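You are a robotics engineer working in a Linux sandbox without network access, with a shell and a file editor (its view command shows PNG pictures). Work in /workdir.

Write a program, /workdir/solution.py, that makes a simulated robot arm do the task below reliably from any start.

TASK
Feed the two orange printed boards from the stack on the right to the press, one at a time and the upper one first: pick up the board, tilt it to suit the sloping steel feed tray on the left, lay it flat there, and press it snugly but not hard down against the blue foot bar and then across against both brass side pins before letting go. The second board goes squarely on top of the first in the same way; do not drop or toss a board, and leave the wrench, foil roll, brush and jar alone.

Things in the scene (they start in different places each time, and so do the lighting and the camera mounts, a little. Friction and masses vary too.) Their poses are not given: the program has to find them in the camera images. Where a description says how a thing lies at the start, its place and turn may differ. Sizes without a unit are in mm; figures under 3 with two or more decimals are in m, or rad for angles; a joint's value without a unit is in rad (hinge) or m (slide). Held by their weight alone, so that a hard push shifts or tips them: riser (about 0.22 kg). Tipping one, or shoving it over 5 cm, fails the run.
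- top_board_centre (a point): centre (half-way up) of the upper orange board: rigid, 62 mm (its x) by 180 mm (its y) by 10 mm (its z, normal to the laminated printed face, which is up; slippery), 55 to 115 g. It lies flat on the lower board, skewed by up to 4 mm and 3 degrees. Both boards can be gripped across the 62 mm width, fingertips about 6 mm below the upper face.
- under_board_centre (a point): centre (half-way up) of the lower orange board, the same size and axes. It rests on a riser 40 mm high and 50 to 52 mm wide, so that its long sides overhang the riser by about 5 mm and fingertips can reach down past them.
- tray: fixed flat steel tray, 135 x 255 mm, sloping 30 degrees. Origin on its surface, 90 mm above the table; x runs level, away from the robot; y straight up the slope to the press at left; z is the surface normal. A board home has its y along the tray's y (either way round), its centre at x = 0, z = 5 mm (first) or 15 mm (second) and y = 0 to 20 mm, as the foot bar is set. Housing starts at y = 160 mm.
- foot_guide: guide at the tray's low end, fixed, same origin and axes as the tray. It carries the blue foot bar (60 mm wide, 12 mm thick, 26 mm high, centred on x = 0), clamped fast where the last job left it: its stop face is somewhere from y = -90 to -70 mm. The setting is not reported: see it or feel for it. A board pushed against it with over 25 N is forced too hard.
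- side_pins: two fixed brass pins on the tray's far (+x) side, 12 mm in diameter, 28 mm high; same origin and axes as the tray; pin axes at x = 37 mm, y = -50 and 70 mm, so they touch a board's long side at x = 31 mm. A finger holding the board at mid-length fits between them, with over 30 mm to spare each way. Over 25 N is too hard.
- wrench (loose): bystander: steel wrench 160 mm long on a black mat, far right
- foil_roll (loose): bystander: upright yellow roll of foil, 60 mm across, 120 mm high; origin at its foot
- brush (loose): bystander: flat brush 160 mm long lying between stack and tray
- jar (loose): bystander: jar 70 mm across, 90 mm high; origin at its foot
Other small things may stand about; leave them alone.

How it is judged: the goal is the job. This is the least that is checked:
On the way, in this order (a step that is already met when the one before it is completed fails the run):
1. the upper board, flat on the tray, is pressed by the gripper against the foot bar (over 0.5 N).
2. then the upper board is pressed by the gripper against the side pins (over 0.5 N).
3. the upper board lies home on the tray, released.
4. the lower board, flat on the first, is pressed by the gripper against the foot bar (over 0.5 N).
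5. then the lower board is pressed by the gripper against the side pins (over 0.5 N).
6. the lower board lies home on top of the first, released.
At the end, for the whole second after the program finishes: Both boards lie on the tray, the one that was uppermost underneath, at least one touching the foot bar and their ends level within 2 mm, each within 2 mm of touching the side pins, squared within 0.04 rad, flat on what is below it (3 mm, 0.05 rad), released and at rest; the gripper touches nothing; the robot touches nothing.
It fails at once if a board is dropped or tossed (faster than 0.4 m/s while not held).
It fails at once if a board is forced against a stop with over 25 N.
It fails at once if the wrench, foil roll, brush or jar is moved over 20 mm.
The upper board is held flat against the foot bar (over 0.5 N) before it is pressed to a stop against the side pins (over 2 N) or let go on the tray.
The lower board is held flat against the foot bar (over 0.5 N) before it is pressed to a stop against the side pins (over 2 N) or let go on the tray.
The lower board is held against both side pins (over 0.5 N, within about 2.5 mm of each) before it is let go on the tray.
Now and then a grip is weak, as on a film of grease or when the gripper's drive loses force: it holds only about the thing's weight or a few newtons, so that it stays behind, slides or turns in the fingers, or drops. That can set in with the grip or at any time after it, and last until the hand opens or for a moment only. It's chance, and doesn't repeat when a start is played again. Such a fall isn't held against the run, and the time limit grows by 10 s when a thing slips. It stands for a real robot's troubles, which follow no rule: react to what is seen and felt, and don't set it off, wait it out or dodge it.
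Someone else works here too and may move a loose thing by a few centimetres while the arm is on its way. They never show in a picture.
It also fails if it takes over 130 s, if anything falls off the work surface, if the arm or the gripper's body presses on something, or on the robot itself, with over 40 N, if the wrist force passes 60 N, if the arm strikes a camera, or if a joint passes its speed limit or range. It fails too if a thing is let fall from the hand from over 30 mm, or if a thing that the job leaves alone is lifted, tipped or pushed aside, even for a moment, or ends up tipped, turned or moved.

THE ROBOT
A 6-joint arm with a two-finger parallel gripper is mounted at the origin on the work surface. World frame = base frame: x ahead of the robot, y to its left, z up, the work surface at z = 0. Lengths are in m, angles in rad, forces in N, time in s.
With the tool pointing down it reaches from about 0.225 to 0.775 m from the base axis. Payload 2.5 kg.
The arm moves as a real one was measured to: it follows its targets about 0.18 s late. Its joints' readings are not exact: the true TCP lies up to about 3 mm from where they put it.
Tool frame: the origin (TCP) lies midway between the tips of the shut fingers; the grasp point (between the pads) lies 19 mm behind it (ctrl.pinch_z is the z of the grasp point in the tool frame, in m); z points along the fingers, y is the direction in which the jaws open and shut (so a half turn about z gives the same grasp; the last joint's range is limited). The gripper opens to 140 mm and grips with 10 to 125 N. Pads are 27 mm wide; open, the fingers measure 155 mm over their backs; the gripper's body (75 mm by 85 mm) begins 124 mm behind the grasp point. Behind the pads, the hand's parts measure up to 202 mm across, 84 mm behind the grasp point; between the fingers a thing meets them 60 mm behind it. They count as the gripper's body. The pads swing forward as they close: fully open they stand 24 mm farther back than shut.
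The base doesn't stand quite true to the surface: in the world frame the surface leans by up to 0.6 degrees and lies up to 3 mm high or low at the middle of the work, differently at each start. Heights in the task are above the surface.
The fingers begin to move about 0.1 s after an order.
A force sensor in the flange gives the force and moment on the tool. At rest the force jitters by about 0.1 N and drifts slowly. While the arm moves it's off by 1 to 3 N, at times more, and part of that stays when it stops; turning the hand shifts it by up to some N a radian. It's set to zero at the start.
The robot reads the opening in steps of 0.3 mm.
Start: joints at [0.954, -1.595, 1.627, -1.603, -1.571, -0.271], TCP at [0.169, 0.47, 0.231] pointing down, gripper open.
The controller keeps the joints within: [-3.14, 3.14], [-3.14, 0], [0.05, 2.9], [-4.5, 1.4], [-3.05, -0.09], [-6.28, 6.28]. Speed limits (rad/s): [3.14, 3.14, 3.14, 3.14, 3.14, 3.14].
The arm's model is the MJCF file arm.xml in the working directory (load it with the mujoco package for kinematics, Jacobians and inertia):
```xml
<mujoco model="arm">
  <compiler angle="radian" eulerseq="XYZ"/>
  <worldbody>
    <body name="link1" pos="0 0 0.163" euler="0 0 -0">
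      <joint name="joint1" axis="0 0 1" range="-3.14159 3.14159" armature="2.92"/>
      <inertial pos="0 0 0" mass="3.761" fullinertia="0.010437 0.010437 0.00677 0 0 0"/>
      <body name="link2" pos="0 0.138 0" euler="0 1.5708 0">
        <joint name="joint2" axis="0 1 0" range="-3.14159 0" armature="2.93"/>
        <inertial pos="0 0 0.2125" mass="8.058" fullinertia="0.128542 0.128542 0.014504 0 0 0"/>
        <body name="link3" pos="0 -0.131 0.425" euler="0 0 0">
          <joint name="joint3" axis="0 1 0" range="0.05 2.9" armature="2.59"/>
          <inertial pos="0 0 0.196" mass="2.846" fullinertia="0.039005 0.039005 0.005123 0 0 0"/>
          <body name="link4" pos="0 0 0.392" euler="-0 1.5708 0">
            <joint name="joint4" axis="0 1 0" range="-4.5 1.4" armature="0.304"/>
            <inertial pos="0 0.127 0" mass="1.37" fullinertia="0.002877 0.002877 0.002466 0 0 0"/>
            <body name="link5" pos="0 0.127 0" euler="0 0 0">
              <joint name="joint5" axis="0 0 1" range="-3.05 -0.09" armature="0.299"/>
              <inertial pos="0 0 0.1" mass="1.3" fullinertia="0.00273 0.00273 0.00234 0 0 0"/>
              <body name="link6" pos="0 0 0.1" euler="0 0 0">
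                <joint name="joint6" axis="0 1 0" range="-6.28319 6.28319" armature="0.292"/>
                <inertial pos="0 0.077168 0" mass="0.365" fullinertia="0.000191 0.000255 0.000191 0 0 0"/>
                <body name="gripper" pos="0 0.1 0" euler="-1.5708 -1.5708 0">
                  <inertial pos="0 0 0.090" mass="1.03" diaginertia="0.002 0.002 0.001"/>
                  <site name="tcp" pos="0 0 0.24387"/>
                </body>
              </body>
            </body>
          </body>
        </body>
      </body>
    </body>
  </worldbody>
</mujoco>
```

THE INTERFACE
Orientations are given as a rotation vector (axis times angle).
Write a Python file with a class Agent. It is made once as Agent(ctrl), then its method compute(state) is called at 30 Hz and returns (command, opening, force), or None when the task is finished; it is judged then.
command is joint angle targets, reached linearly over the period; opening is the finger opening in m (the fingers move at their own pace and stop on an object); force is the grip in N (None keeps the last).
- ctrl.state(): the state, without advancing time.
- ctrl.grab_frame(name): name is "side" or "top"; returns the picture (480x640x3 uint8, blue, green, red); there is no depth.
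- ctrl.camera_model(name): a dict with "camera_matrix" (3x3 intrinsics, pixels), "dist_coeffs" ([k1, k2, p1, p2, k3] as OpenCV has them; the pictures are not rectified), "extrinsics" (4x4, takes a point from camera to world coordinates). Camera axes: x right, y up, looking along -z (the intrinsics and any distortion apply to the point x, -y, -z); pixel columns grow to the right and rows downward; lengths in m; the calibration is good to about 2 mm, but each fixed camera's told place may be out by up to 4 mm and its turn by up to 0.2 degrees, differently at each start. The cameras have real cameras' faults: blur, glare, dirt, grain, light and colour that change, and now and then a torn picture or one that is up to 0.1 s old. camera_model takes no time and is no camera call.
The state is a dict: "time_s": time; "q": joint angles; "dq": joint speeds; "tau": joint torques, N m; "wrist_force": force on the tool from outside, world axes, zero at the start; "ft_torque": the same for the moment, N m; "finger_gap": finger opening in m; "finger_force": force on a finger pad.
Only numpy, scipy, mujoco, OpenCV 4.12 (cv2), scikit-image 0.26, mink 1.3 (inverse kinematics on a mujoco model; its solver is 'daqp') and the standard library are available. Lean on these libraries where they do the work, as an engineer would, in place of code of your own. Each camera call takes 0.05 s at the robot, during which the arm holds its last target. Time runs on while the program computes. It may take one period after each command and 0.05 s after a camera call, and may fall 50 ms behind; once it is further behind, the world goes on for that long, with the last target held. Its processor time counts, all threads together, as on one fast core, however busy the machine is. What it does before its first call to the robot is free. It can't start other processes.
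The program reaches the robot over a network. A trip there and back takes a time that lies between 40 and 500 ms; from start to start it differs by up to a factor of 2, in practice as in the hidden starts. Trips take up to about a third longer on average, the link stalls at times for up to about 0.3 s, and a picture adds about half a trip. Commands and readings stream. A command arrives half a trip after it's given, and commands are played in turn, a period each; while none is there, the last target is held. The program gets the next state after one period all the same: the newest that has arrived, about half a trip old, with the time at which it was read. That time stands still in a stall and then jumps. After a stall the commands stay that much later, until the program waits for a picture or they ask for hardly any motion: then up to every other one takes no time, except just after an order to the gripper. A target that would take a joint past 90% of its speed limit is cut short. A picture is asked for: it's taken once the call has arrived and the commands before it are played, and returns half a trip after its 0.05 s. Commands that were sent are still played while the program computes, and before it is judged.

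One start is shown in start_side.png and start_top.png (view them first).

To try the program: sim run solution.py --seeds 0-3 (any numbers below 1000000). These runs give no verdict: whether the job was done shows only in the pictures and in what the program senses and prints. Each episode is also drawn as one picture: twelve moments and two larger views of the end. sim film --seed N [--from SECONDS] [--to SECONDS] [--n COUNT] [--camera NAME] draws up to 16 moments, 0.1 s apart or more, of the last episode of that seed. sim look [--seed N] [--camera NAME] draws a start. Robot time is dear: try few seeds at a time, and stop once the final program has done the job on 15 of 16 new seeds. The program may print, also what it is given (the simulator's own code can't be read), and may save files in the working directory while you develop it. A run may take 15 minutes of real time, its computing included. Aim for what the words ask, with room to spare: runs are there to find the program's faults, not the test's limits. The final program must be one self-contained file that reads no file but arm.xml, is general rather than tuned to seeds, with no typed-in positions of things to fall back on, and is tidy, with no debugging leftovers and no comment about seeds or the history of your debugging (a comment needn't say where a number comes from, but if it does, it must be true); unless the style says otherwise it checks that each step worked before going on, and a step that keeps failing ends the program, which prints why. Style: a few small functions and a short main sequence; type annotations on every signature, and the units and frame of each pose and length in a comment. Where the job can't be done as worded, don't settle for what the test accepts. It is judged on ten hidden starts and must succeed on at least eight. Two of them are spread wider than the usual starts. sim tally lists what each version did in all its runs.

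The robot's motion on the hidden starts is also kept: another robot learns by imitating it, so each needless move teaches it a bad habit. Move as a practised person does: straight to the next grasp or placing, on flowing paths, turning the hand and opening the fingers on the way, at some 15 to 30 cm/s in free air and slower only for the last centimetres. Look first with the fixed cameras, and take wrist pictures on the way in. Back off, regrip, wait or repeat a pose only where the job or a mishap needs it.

View /workdir/start_side.png

View /workdir/start_top.png

```bash
cd /workdir; ls -la; sim --help; sim run --help; sim look --help; sim film --help; nproc; python --version
```

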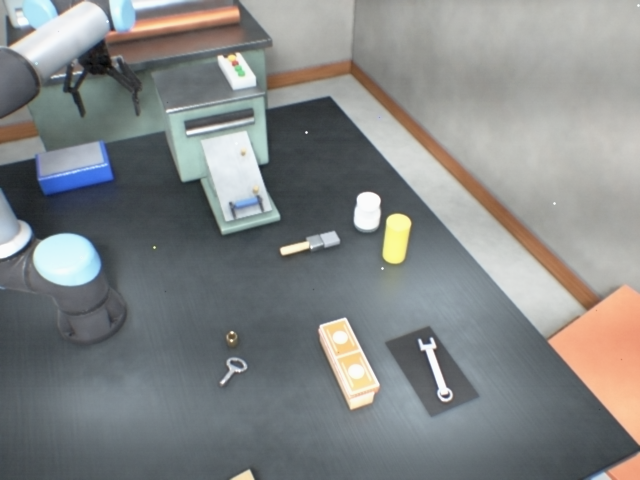

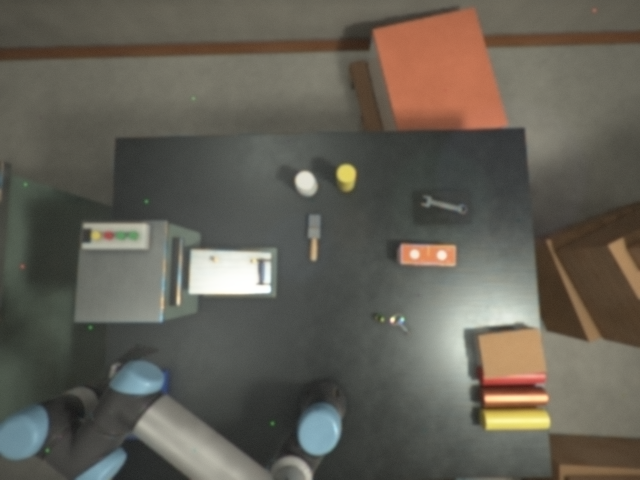

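```text
total 668
drwxr-xr-x  3 agent agent   4096 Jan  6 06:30 .
drwxr-xr-x 23 root  root    4096 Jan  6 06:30 ..
-rw-r--r--  1 agent agent   1910 Jan  1  1970 arm.xml
drwxr-xr-x  2 agent agent   4096 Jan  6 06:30 pics
-rw-r--r--  1 agent agent 332118 Jan  1  1970 start_side.png
-rw-r--r--  1 agent agent 330882 Jan  1  1970 start_top.png
usage: sim [-h] {run,look,film,tally} ...

positional arguments:
  {run,look,film,tally}

options:
  -h, --help            show this help message and exit
usage: sim run [-h] [--seeds SEEDS] [--film] program

positional arguments:
  program

options:
  -h, --help     show this help message and exit
  --seeds SEEDS
  --film
usage: sim look [-h] [--seed SEED] [--camera CAMERA]

options:
  -h, --help       show this help message and exit
  --seed SEED
  --camera CAMERA
usage: sim film [-h] [--seed SEED] [--from START] [--to STOP] [--n N]
                [--camera CAMERA]

options:
  -h, --help       show this help message and exit
  --seed SEED
  --from START
  --to STOP
  --n N
  --camera CAMERA
4
Python 3.13.15
```

```bash
cd /workdir; mkdir -p data; cat > grab.py <<'E'
import numpy as np, pickle, time, os
class Agent:
    def __init__(s, ctrl):
        s.c=ctrl; s.n=0
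        print([a for a in dir(ctrl) if not a.startswith('_')], ctrl.pinch_z)
        d={'cam':{n:ctrl.camera_model(n) for n in ('side','top')},'img':{'side':[],'top':[]},'state':ctrl.state()}
        for i in range(3):
            for n in ('side','top'):
                d['img'][n].append(ctrl.grab_frame(n)); print(n, ctrl.state()['time_s'])
        k=len(os.listdir('/workdir/data'))
        pickle.dump(d,open(f'/workdir/data/{time.time():.3f}_{os.getpid()}.pkl','wb'))
        print(d['cam'],d['state'])
    def compute(s,st): return None
E
sim run grab.py --seeds 0-1; ls data pics; sim look --seed 0
```

```text
seed 0: ran (5.35 s)
  peaks (forces smoothed over 0.04 s; joint_speed as a share of its limit): {'wrist_N': 0.03, 'joint_speed': 0.0}
  printed:
    ['Unreachable', 'camera_model', 'grab_frame', 'pinch_z', 'state'] -0.0188
    side 0.475
    top 1.1417
    side 1.8083
    top 2.5
    side 3.175
    top 3.8417
    {'side': {'camera_matrix': array([[537.64,   0.  , 319.5 ],
           [  0.  , 537.64, 239.5 ],
           [  0.  ,   0.  ,   1.  ]]), 'dist_coeffs': array([0., 0., 0., 0., 0.]), 'extrinsics': array([[ 0.91684629,  0.27138713, -0.2928172 ,  0.17215753],
           [-0.39921386,  0.63164838, -0.66456649, -0.93159723],
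           [ 0.00460272,  0.726202  ,  0.68746597,  0.98073856],
           [ 0.        ,  0.        ,  0.        ,  1.        ]])}, 'top': {'camera_matrix': array([[347.22666667,   0.        , 337.18      ],
           [  0.        , 347.22666667, 243.20666667],
           [  0.        ,   0.        ,   1.        ]]), 'dist_coeffs': array([0., 0., 0., 0., 0.]), 'extrinsics': array([[-0.00591505,  0.99311264, -0.11701407,  0.41844426],
           [-0.99997665, -0.00627474, -0.0027057 , -0.0676083 ],
           [-0.00342129,  0.11699533,  0.99312657,  1.21591708],
           [ 0.        ,  0.        ,  0.        ,  1.        ]])}} {'time_s': 0.0, 'q': array([ 0.953688, -1.5945  ,  1.627224, -1.6035  , -1.5708  , -0.271332]), 'dq': array([ 7.26320169e-04, -3.02494449e-04, -1.10464530e-03, -7.34931349e-04,
           -9.51783370e-04,  7.38325373e-05]), 'tau': array([-1.89237890e-03, -2.28446889e+01, -2.36968282e+01, -2.63587359e+00,
           -5.68923616e-03,  3.30210059e-03]), 'wrist_force': array([0., 0., 0.]), 'ft_torque': array([-8.55757320e-05, -1.20407789e-03,  7.28359237e-04]), 'finger_force': 0.0, 'finger_gap': 0.139992}
seed 1: ran (3.87 s)
  peaks (forces smoothed over 0.04 s; joint_speed as a share of its limit): {'wrist_N': 0.02, 'joint_speed': 0.0}
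  printed:
    ['Unreachable', 'camera_model', 'grab_frame', 'pinch_z', 'state'] -0.0188
    side 0.2917
    top 0.725
    side 1.1583
    top 1.5833
    side 2.0083
    top 2.4417
    {'side': {'camera_matrix': array([[537.64,   0.  , 319.5 ],
           [  0.  , 537.64, 239.5 ],
           [  0.  ,   0.  ,   1.  ]]), 'dist_coeffs': array([0., 0., 0., 0., 0.]), 'extrinsics': array([[ 0.90669104,  0.31255622, -0.2832313 ,  0.17942248],
           [-0.42096361,  0.62839578, -0.65414707, -0.91070141],
           [-0.02647638,  0.71233936,  0.70133561,  1.00153203],
           [ 0.        ,  0.        ,  0.        ,  1.        ]])}, 'top': {'camera_matrix': array([[347.22666667,   0.        , 337.18      ],
           [  0.        , 347.22666667, 243.20666667],
           [  0.        ,   0.        ,   1.        ]]), 'dist_coeffs': array([0., 0., 0., 0., 0.]), 'extrinsics': array([[-2.04532442e-02,  9.92920930e-01, -1.17002951e-01,
             4.12561141e-01],
           [-9.99790808e-01, -2.03206657e-02,  2.32602040e-03,
            -5.06631775e-02],
           [-6.80235197e-05,  1.17026050e-01,  9.93128843e-01,
             1.23759637e+00],
           [ 0.00000000e+00,  0.00000000e+00,  0.00000000e+00,
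             1.00000000e+00]])}} {'time_s': 0.0, 'q': array([ 0.9537  , -1.594488,  1.6272  , -1.603512, -1.5708  , -0.271296]), 'dq': array([-1.70361326e-04,  3.40022289e-04, -1.10851532e-03,  8.01881179e-07,
            2.13054953e-03,  5.57364281e-04]), 'tau': array([-2.29891518e-01, -2.24379311e+01, -2.37168576e+01, -2.65311715e+00,
           -2.72045798e-03,  7.64644219e-03]), 'wrist_force': array([0., 0., 0.]), 'ft_torque': array([0.01395595, 0.00930343, 0.00525875]), 'finger_force': 0.0, 'finger_gap': 0.139992}
2 run
data:
1799217077.517_903.pkl
1799217078.279_905.pkl

pics:
picture: /workdir/pics/look_1.png
```

```bash
cd /workdir; sed -i 's/range(3)/range(2)/; /print(/d' grab.py; cat > grab.py <<'E'
import numpy as np, pickle, time, os
class Agent:
    def __init__(s, ctrl):
        d={'cam':{n:ctrl.camera_model(n) for n in ('side','top')},'img':{'side':[],'top':[]},'state':ctrl.state()}
        for i in range(2):
            for n in ('side','top'):
                d['img'][n].append(ctrl.grab_frame(n))
        f=f'/workdir/data/{time.time():.3f}_{os.getpid()}.pkl'
        pickle.dump(d,open(f,'wb')); print(f, ctrl.state()['time_s'])
    def compute(s,st): return None
E
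cd data; i=0; for f in *.pkl; do mv $f s$i.pkl; i=$((i+1)); done; cd ..
sim run grab.py --seeds 2-15 > g.log; python - <<'E'
import re,os
t=open('g.log').read()
for m in re.finditer(r'seed (\d+):.*?(/workdir/data/\S+) (\S+)',t,re.S):
    os.rename(m[2],f'data/s{m[1]}.pkl'); print(m[1],m[3])
import pickle,cv2,numpy as np
for n in ('side','top'):
    ims=[pickle.load(open(f'data/s{i}.pkl','rb'))['img'][n][0] for i in range(16)]
    cv2.imwrite(f'pics/all_{n}.png',np.vstack([np.hstack([cv2.resize(x,(480,360),interpolation=cv2.INTER_AREA) for x in ims[r*4:r*4+4]]) for r in range(4)]))
E
```

View /workdir/pics/all_side.png

View /workdir/pics/all_top.png

```text
2 1.825
3 1.7583
4 1.8083
5 1.7083
6 1.725
7 2.625
8 1.8333
9 1.625
10 1.7167
11 1.875
12 2.6167
13 1.7667
14 2.4417
15 2.4417
```

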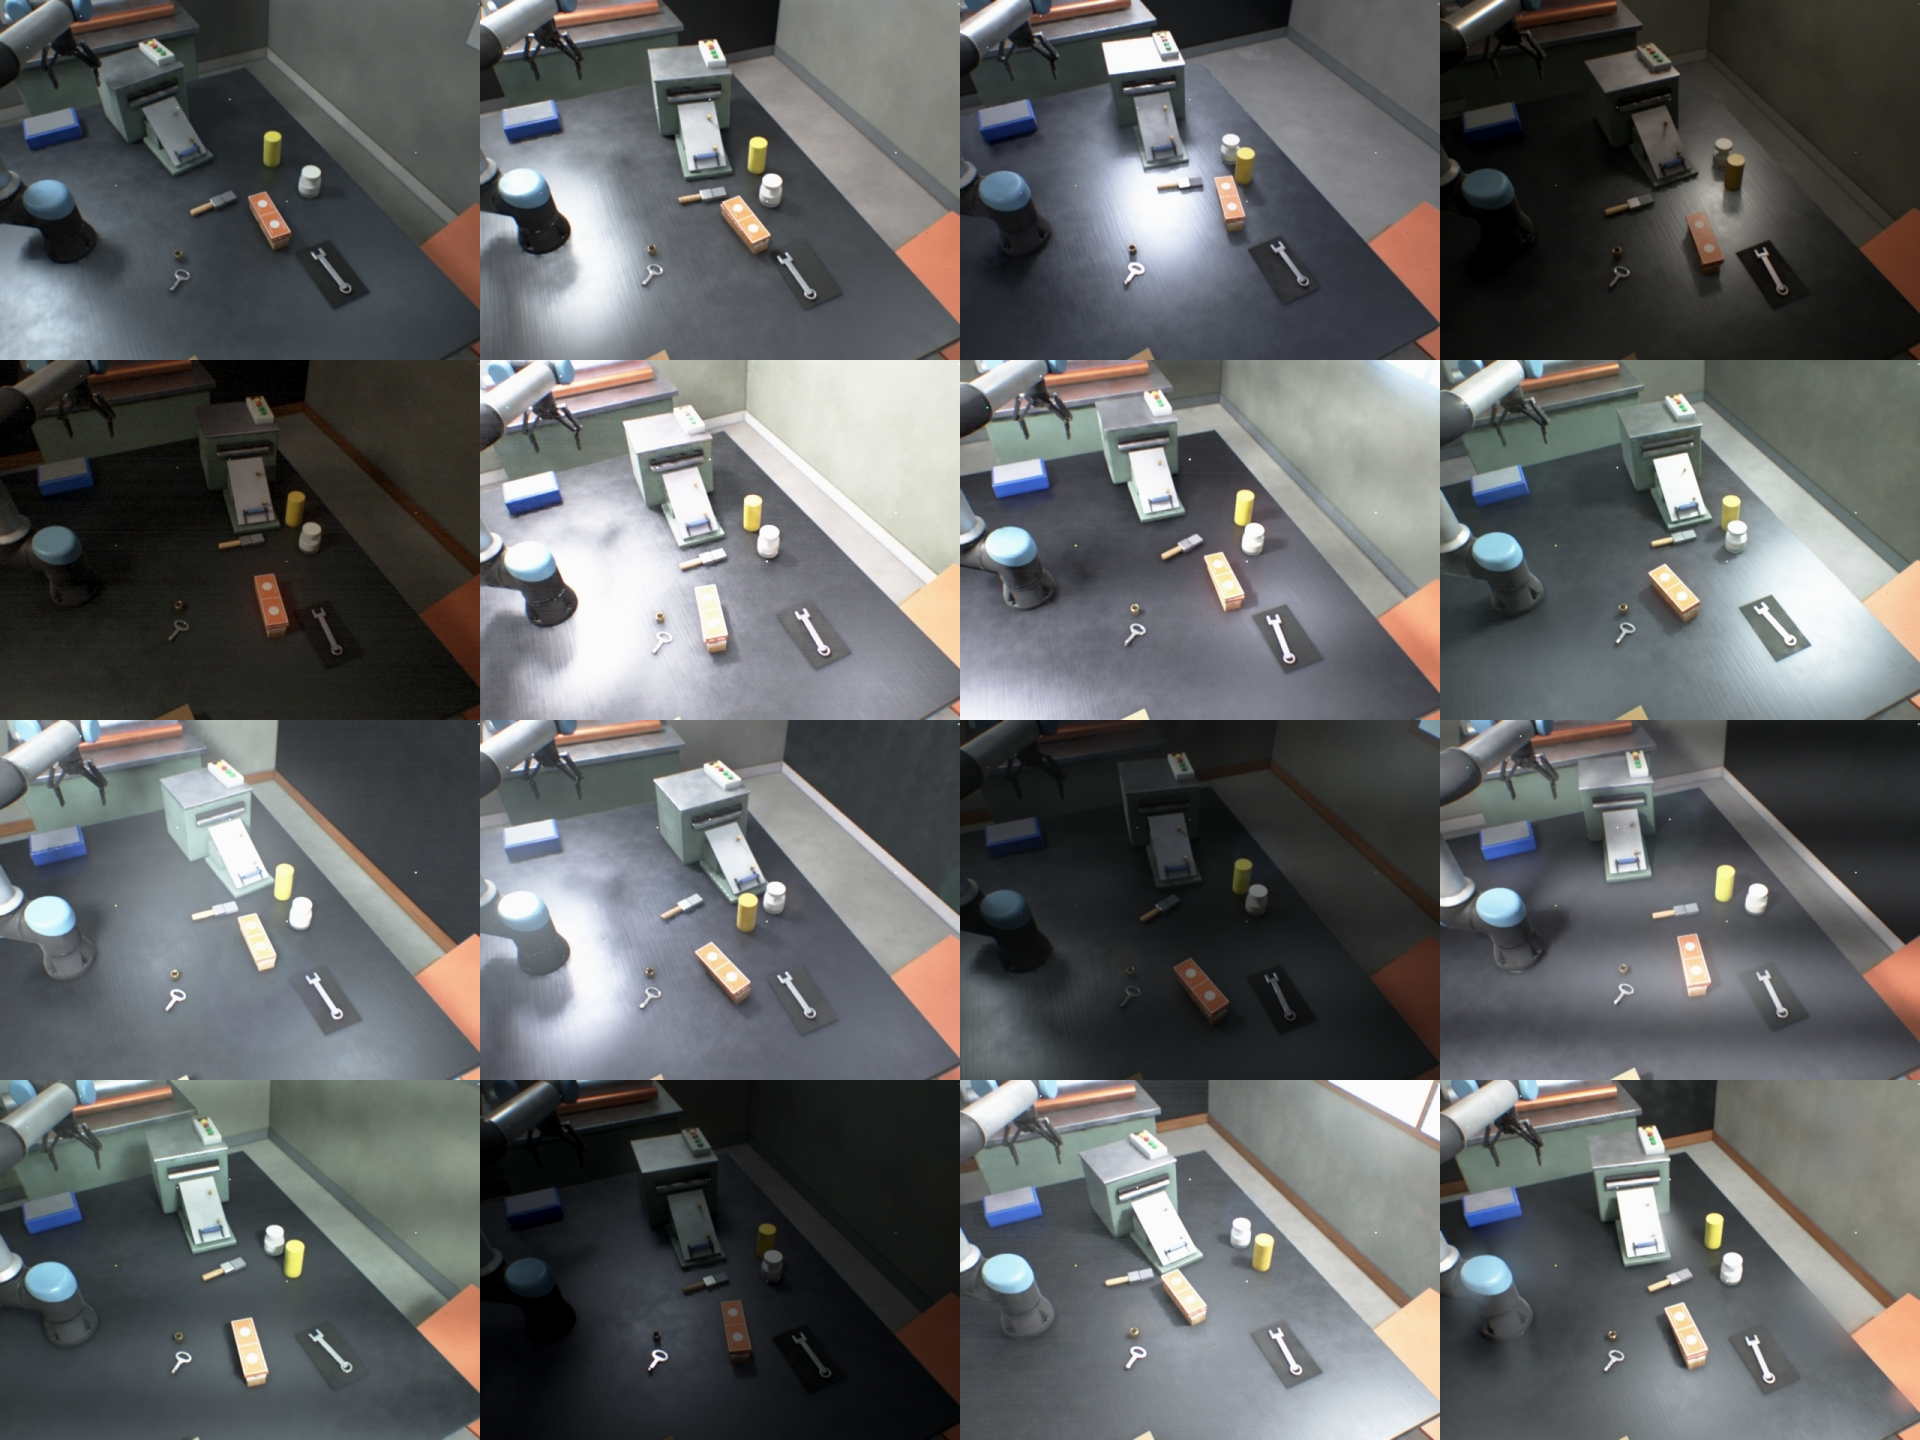

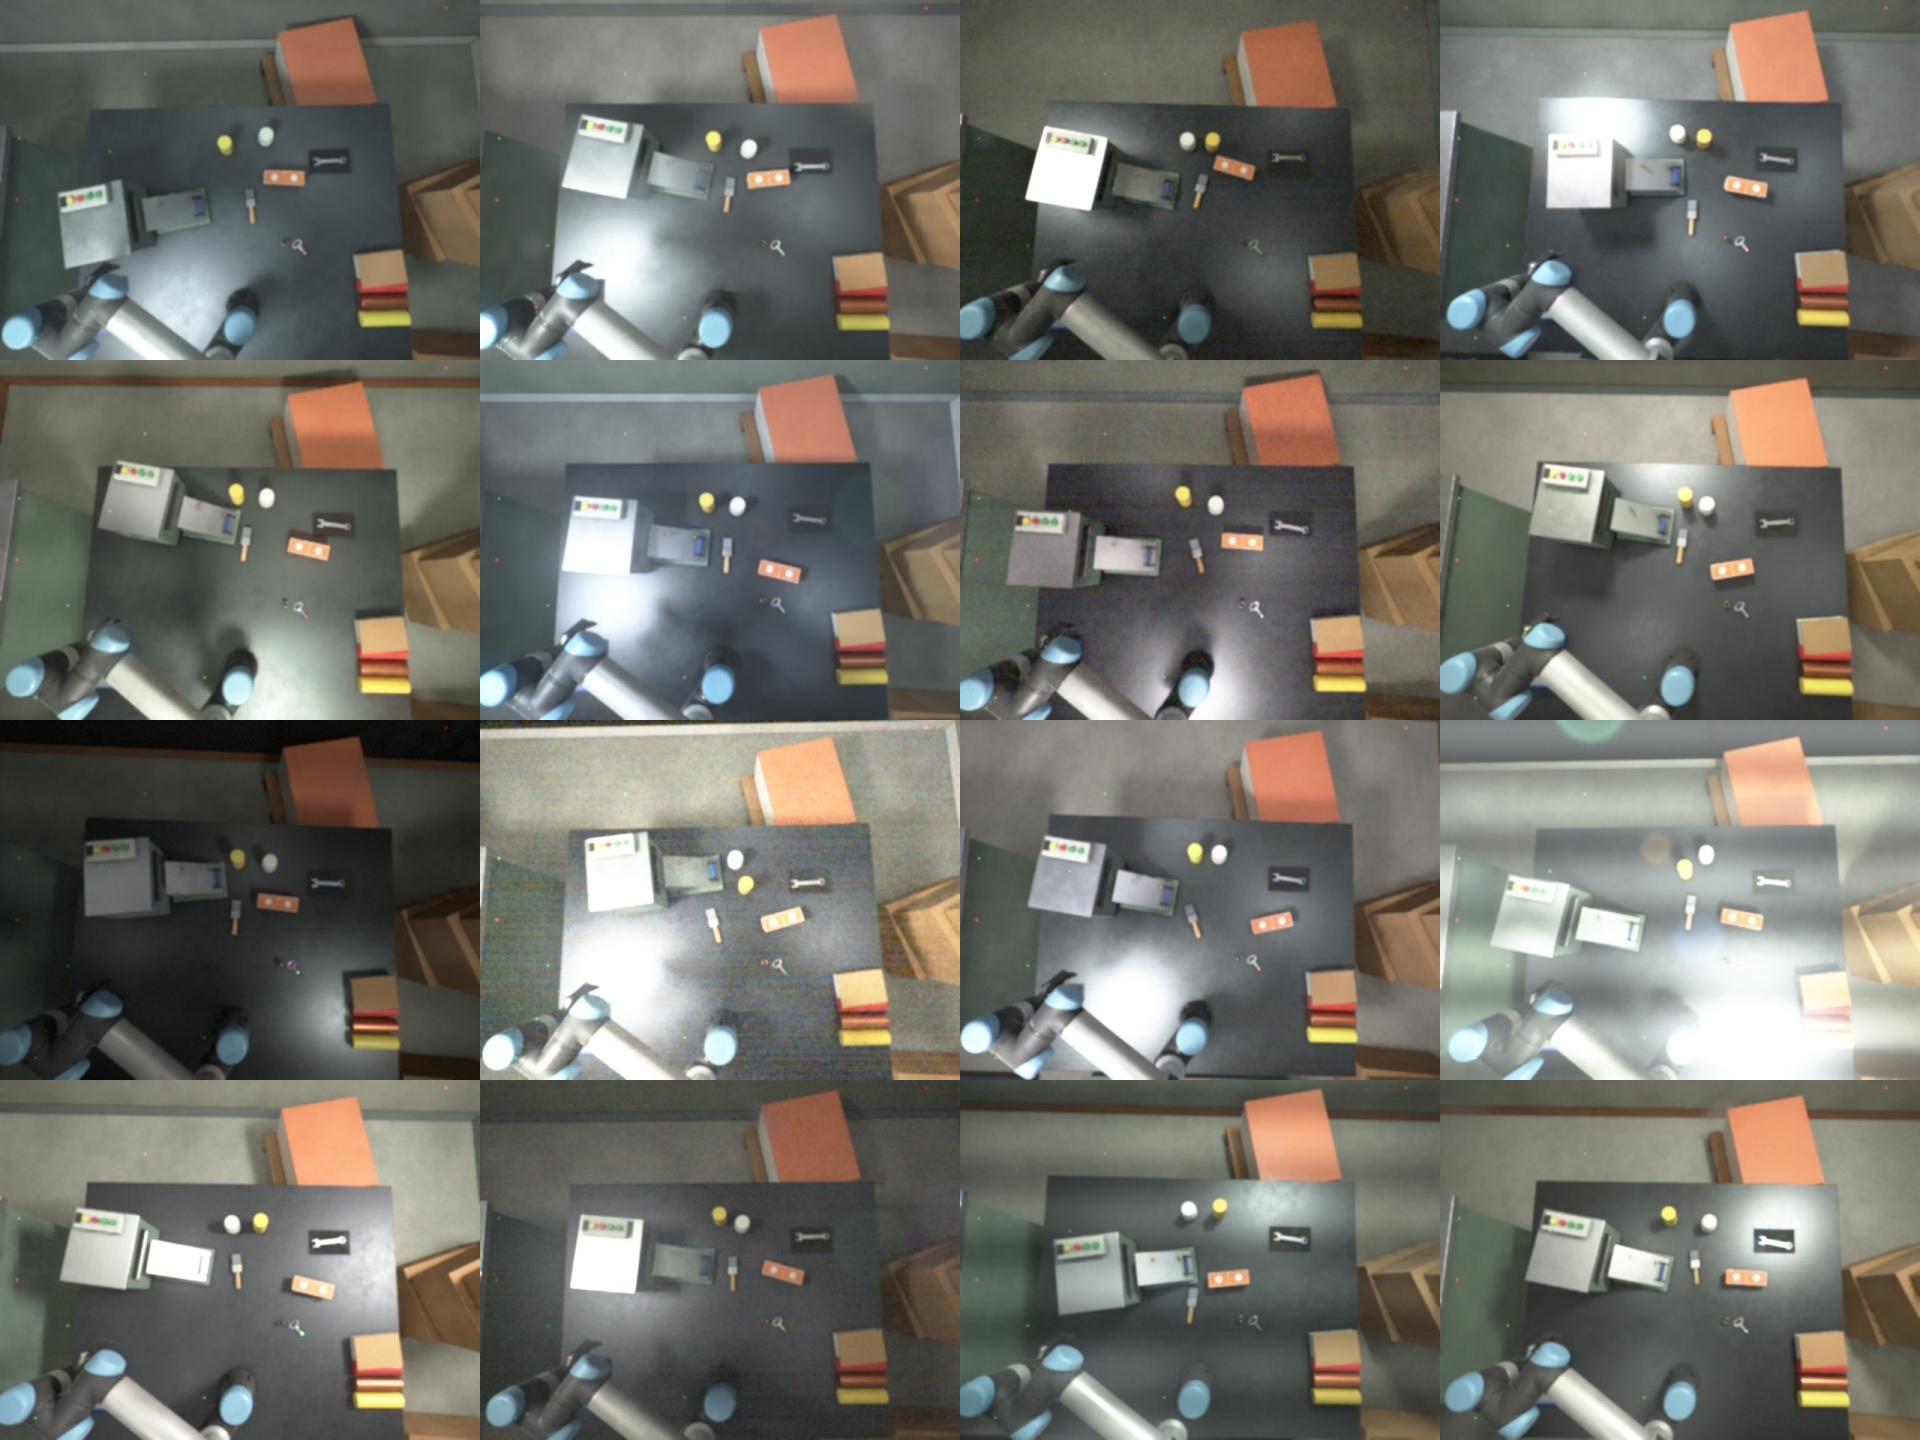

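```bash
cd /workdir; cat > z.py <<'E'
import pickle,cv2,numpy as np
def L(i): return pickle.load(open(f'data/s{i}.pkl','rb'))
def crop(i,n,x,y,w,h,s):
    im=np.mean(L(i)['img'][n],0)[y:y+h,x:x+w]; im=im/np.percentile(im,99.5)*255
    return cv2.resize(im.clip(0,255).astype('uint8'),None,fx=s,fy=s,interpolation=cv2.INTER_CUBIC)
cv2.imwrite('pics/z1.png',np.hstack([crop(12,'side',170,40,140,200,6),crop(1,'side',215,45,140,200,6)]))
cv2.imwrite('pics/z2.png',np.vstack([np.hstack([crop(12,'side',285,310,110,110,6),crop(5,'side',260,290,110,110,6),crop(3,'side',300,270,110,110,6)]),np.hstack([crop(12,'top',360,220,110,110,6),crop(14,'top',220,190,110,110,6),crop(3,'top',230,170,110,110,6)])]))
E
python z.py
```

View /workdir/pics/z1.png

View /workdir/pics/z2.png

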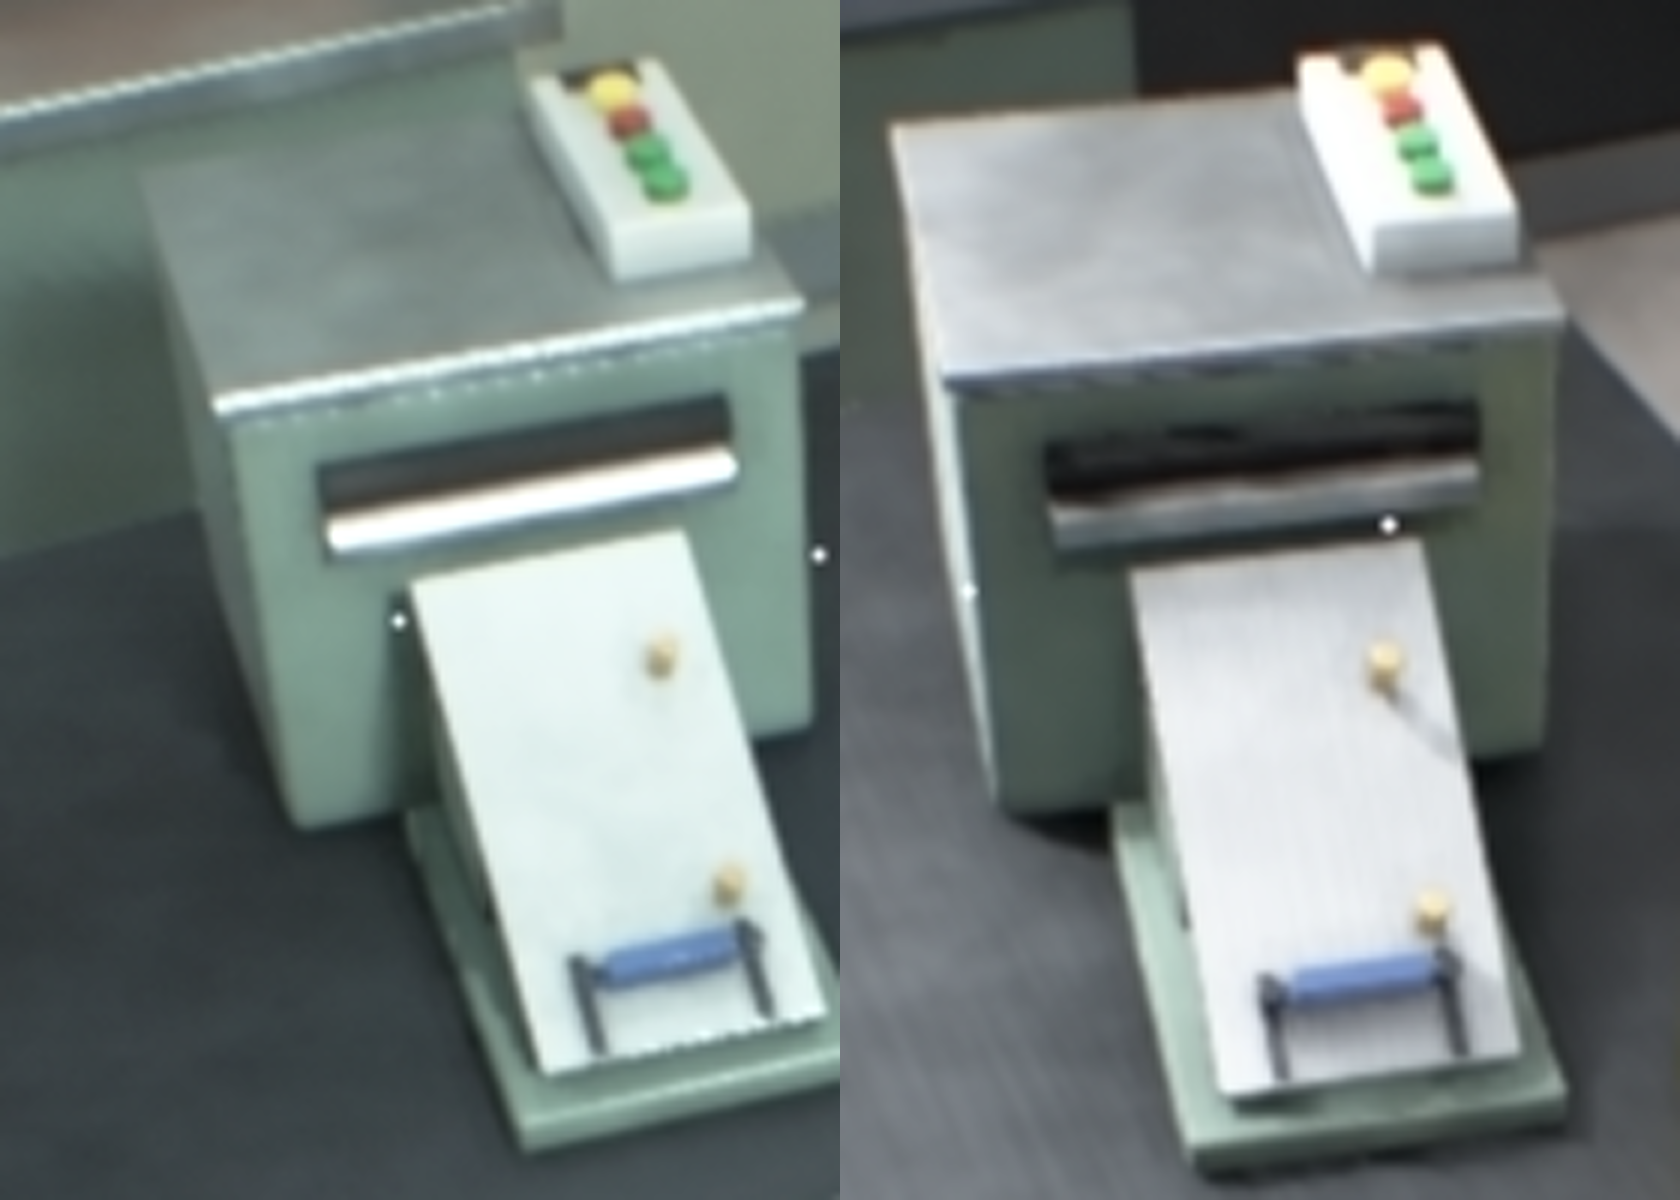

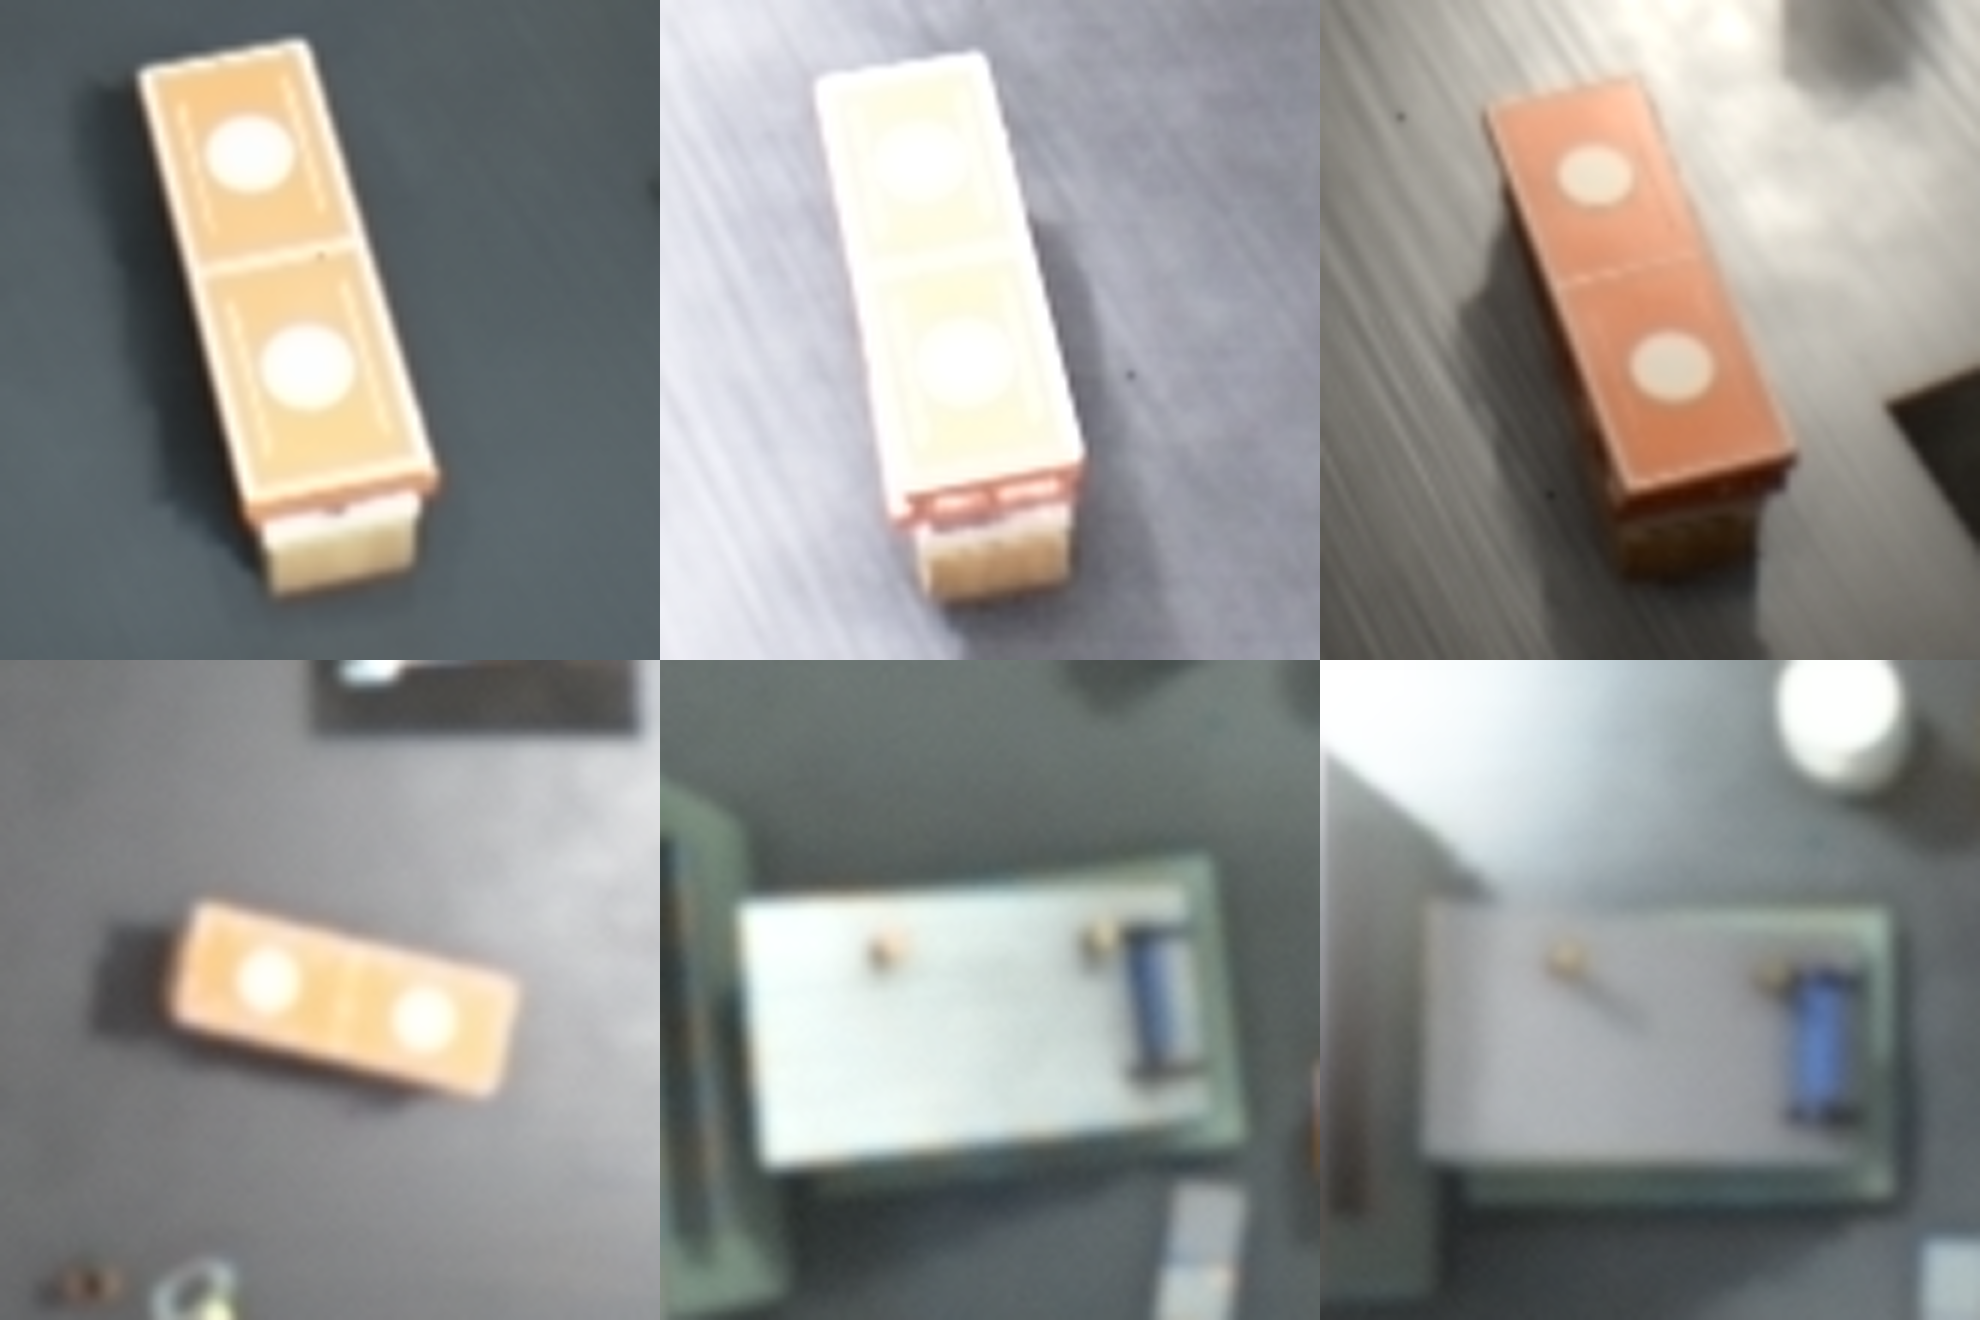

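```bash
cd /workdir; cat > m.py <<'E'
import pickle,cv2,numpy as np
from scipy.optimize import least_squares
from scipy.spatial.transform import Rotation as R
def L(i): return pickle.load(open(f'data/s{i}.pkl','rb'))
def proj(c,P):
    T=c['extrinsics'];p=(P-T[:3,3])@T[:3,:3];K=c['camera_matrix']
    return np.stack([K[0,0]*p[...,0]/-p[...,2]+K[0,2],K[1,1]*p[...,1]/p[...,2]+K[1,2]],-1)
for s,o,px in [(1,(215,45),[(293,570),(580,542),(677,1055),(382,1093),(544,660),(592,905)]),(12,(170,40),[(412,580),(682,530),(825,1015),(543,1072),(661,648),(731,878)])]:
    c=L(s)['cam']['side'];uv=np.array(o)+(np.array(px)+.5)/6-.5
    def f(v):
        y0=v[3];x0=v[4];P=np.array([(x0-.0675,y0+.255,0),(x0+.0675,y0+.255,0),(x0+.0675,y0,0),(x0-.0675,y0,0),(.037,.07,.028),(.037,-.05,.028)])
        return (proj(c,R.from_euler('ZX',[v[2],np.pi/6]).apply(P)+[v[0],v[1],.09])-uv).ravel()
    r=least_squares(f,[.5,.25,0,-.11,0]);print(r.x.round(4),r.fun.round(1))
    # rectified views
    v=r.x;Rt=R.from_euler('ZX',[v[2],np.pi/6]);out=[]
    for n in('side','top'):
      for z in (0,.026):
        X,Y=np.meshgrid(np.arange(-.1,.1,.0005),np.arange(.2,-.15,-.0005))
        m=proj(L(s)['cam'][n],Rt.apply(np.stack([X,Y,0*X+z],-1).reshape(-1,3))+[v[0],v[1],.09]).reshape(*X.shape,2).astype('f4')
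        out.append(cv2.remap(L(s)['img'][n][0],m,None,cv2.INTER_CUBIC))
    cv2.imwrite(f'pics/r{s}.png',np.hstack(out))
# board
c=L(12)['cam']['side'];uv=np.array((285,310))+(np.array([(138,72),(305,40),(437,470),(246,503)])+.5)/6-.5
f=lambda v:(proj(c,R.from_euler('z',v[2]).apply([(-.031,.09,0),(.031,.09,0),(.031,-.09,0),(-.031,-.09,0)])+[v[0],v[1],.06])-uv).ravel()
r=least_squares(f,[.5,-.25,0]);v=r.x;print(v,r.fun.round(1))
X,Y=np.meshgrid(np.arange(-.05,.05,.00025),np.arange(.1,-.1,-.00025))
m=proj(c,R.from_euler('z',v[2]).apply(np.stack([X,Y,0*X],-1).reshape(-1,3))+[v[0],v[1],.06]).reshape(*X.shape,2).astype('f4')
b=cv2.remap(L(12)['img']['side'][0],m,None,cv2.INTER_CUBIC)
cv2.imwrite('pics/r1.png',np.hstack([np.pad(cv2.imread('pics/r1.png'),((0,b.shape[0]-cv2.imread('pics/r1.png').shape[0]),(0,0),(0,0))),b]))
E
python m.py
```

View /workdir/pics/r1.png

```text
[ 0.5791  0.1553 -0.2029 -0.114   0.0011] [-0.1  0.4  0.1 -0.3  0.5 -0.3 -0.5  0.2  0.2 -0.1 -0.2  0.1]
[ 0.542   0.2467 -0.1236 -0.1137  0.0015] [-0.3  0.   0.3 -0.   0.  -0.4 -0.   0.4  0.3 -0.2 -0.3  0.1]
[ 0.44027746 -0.33140375 -0.22534683] [ 0.4  0.1 -0.1  0.5 -0.8 -0.5  0.6  0.1]
```

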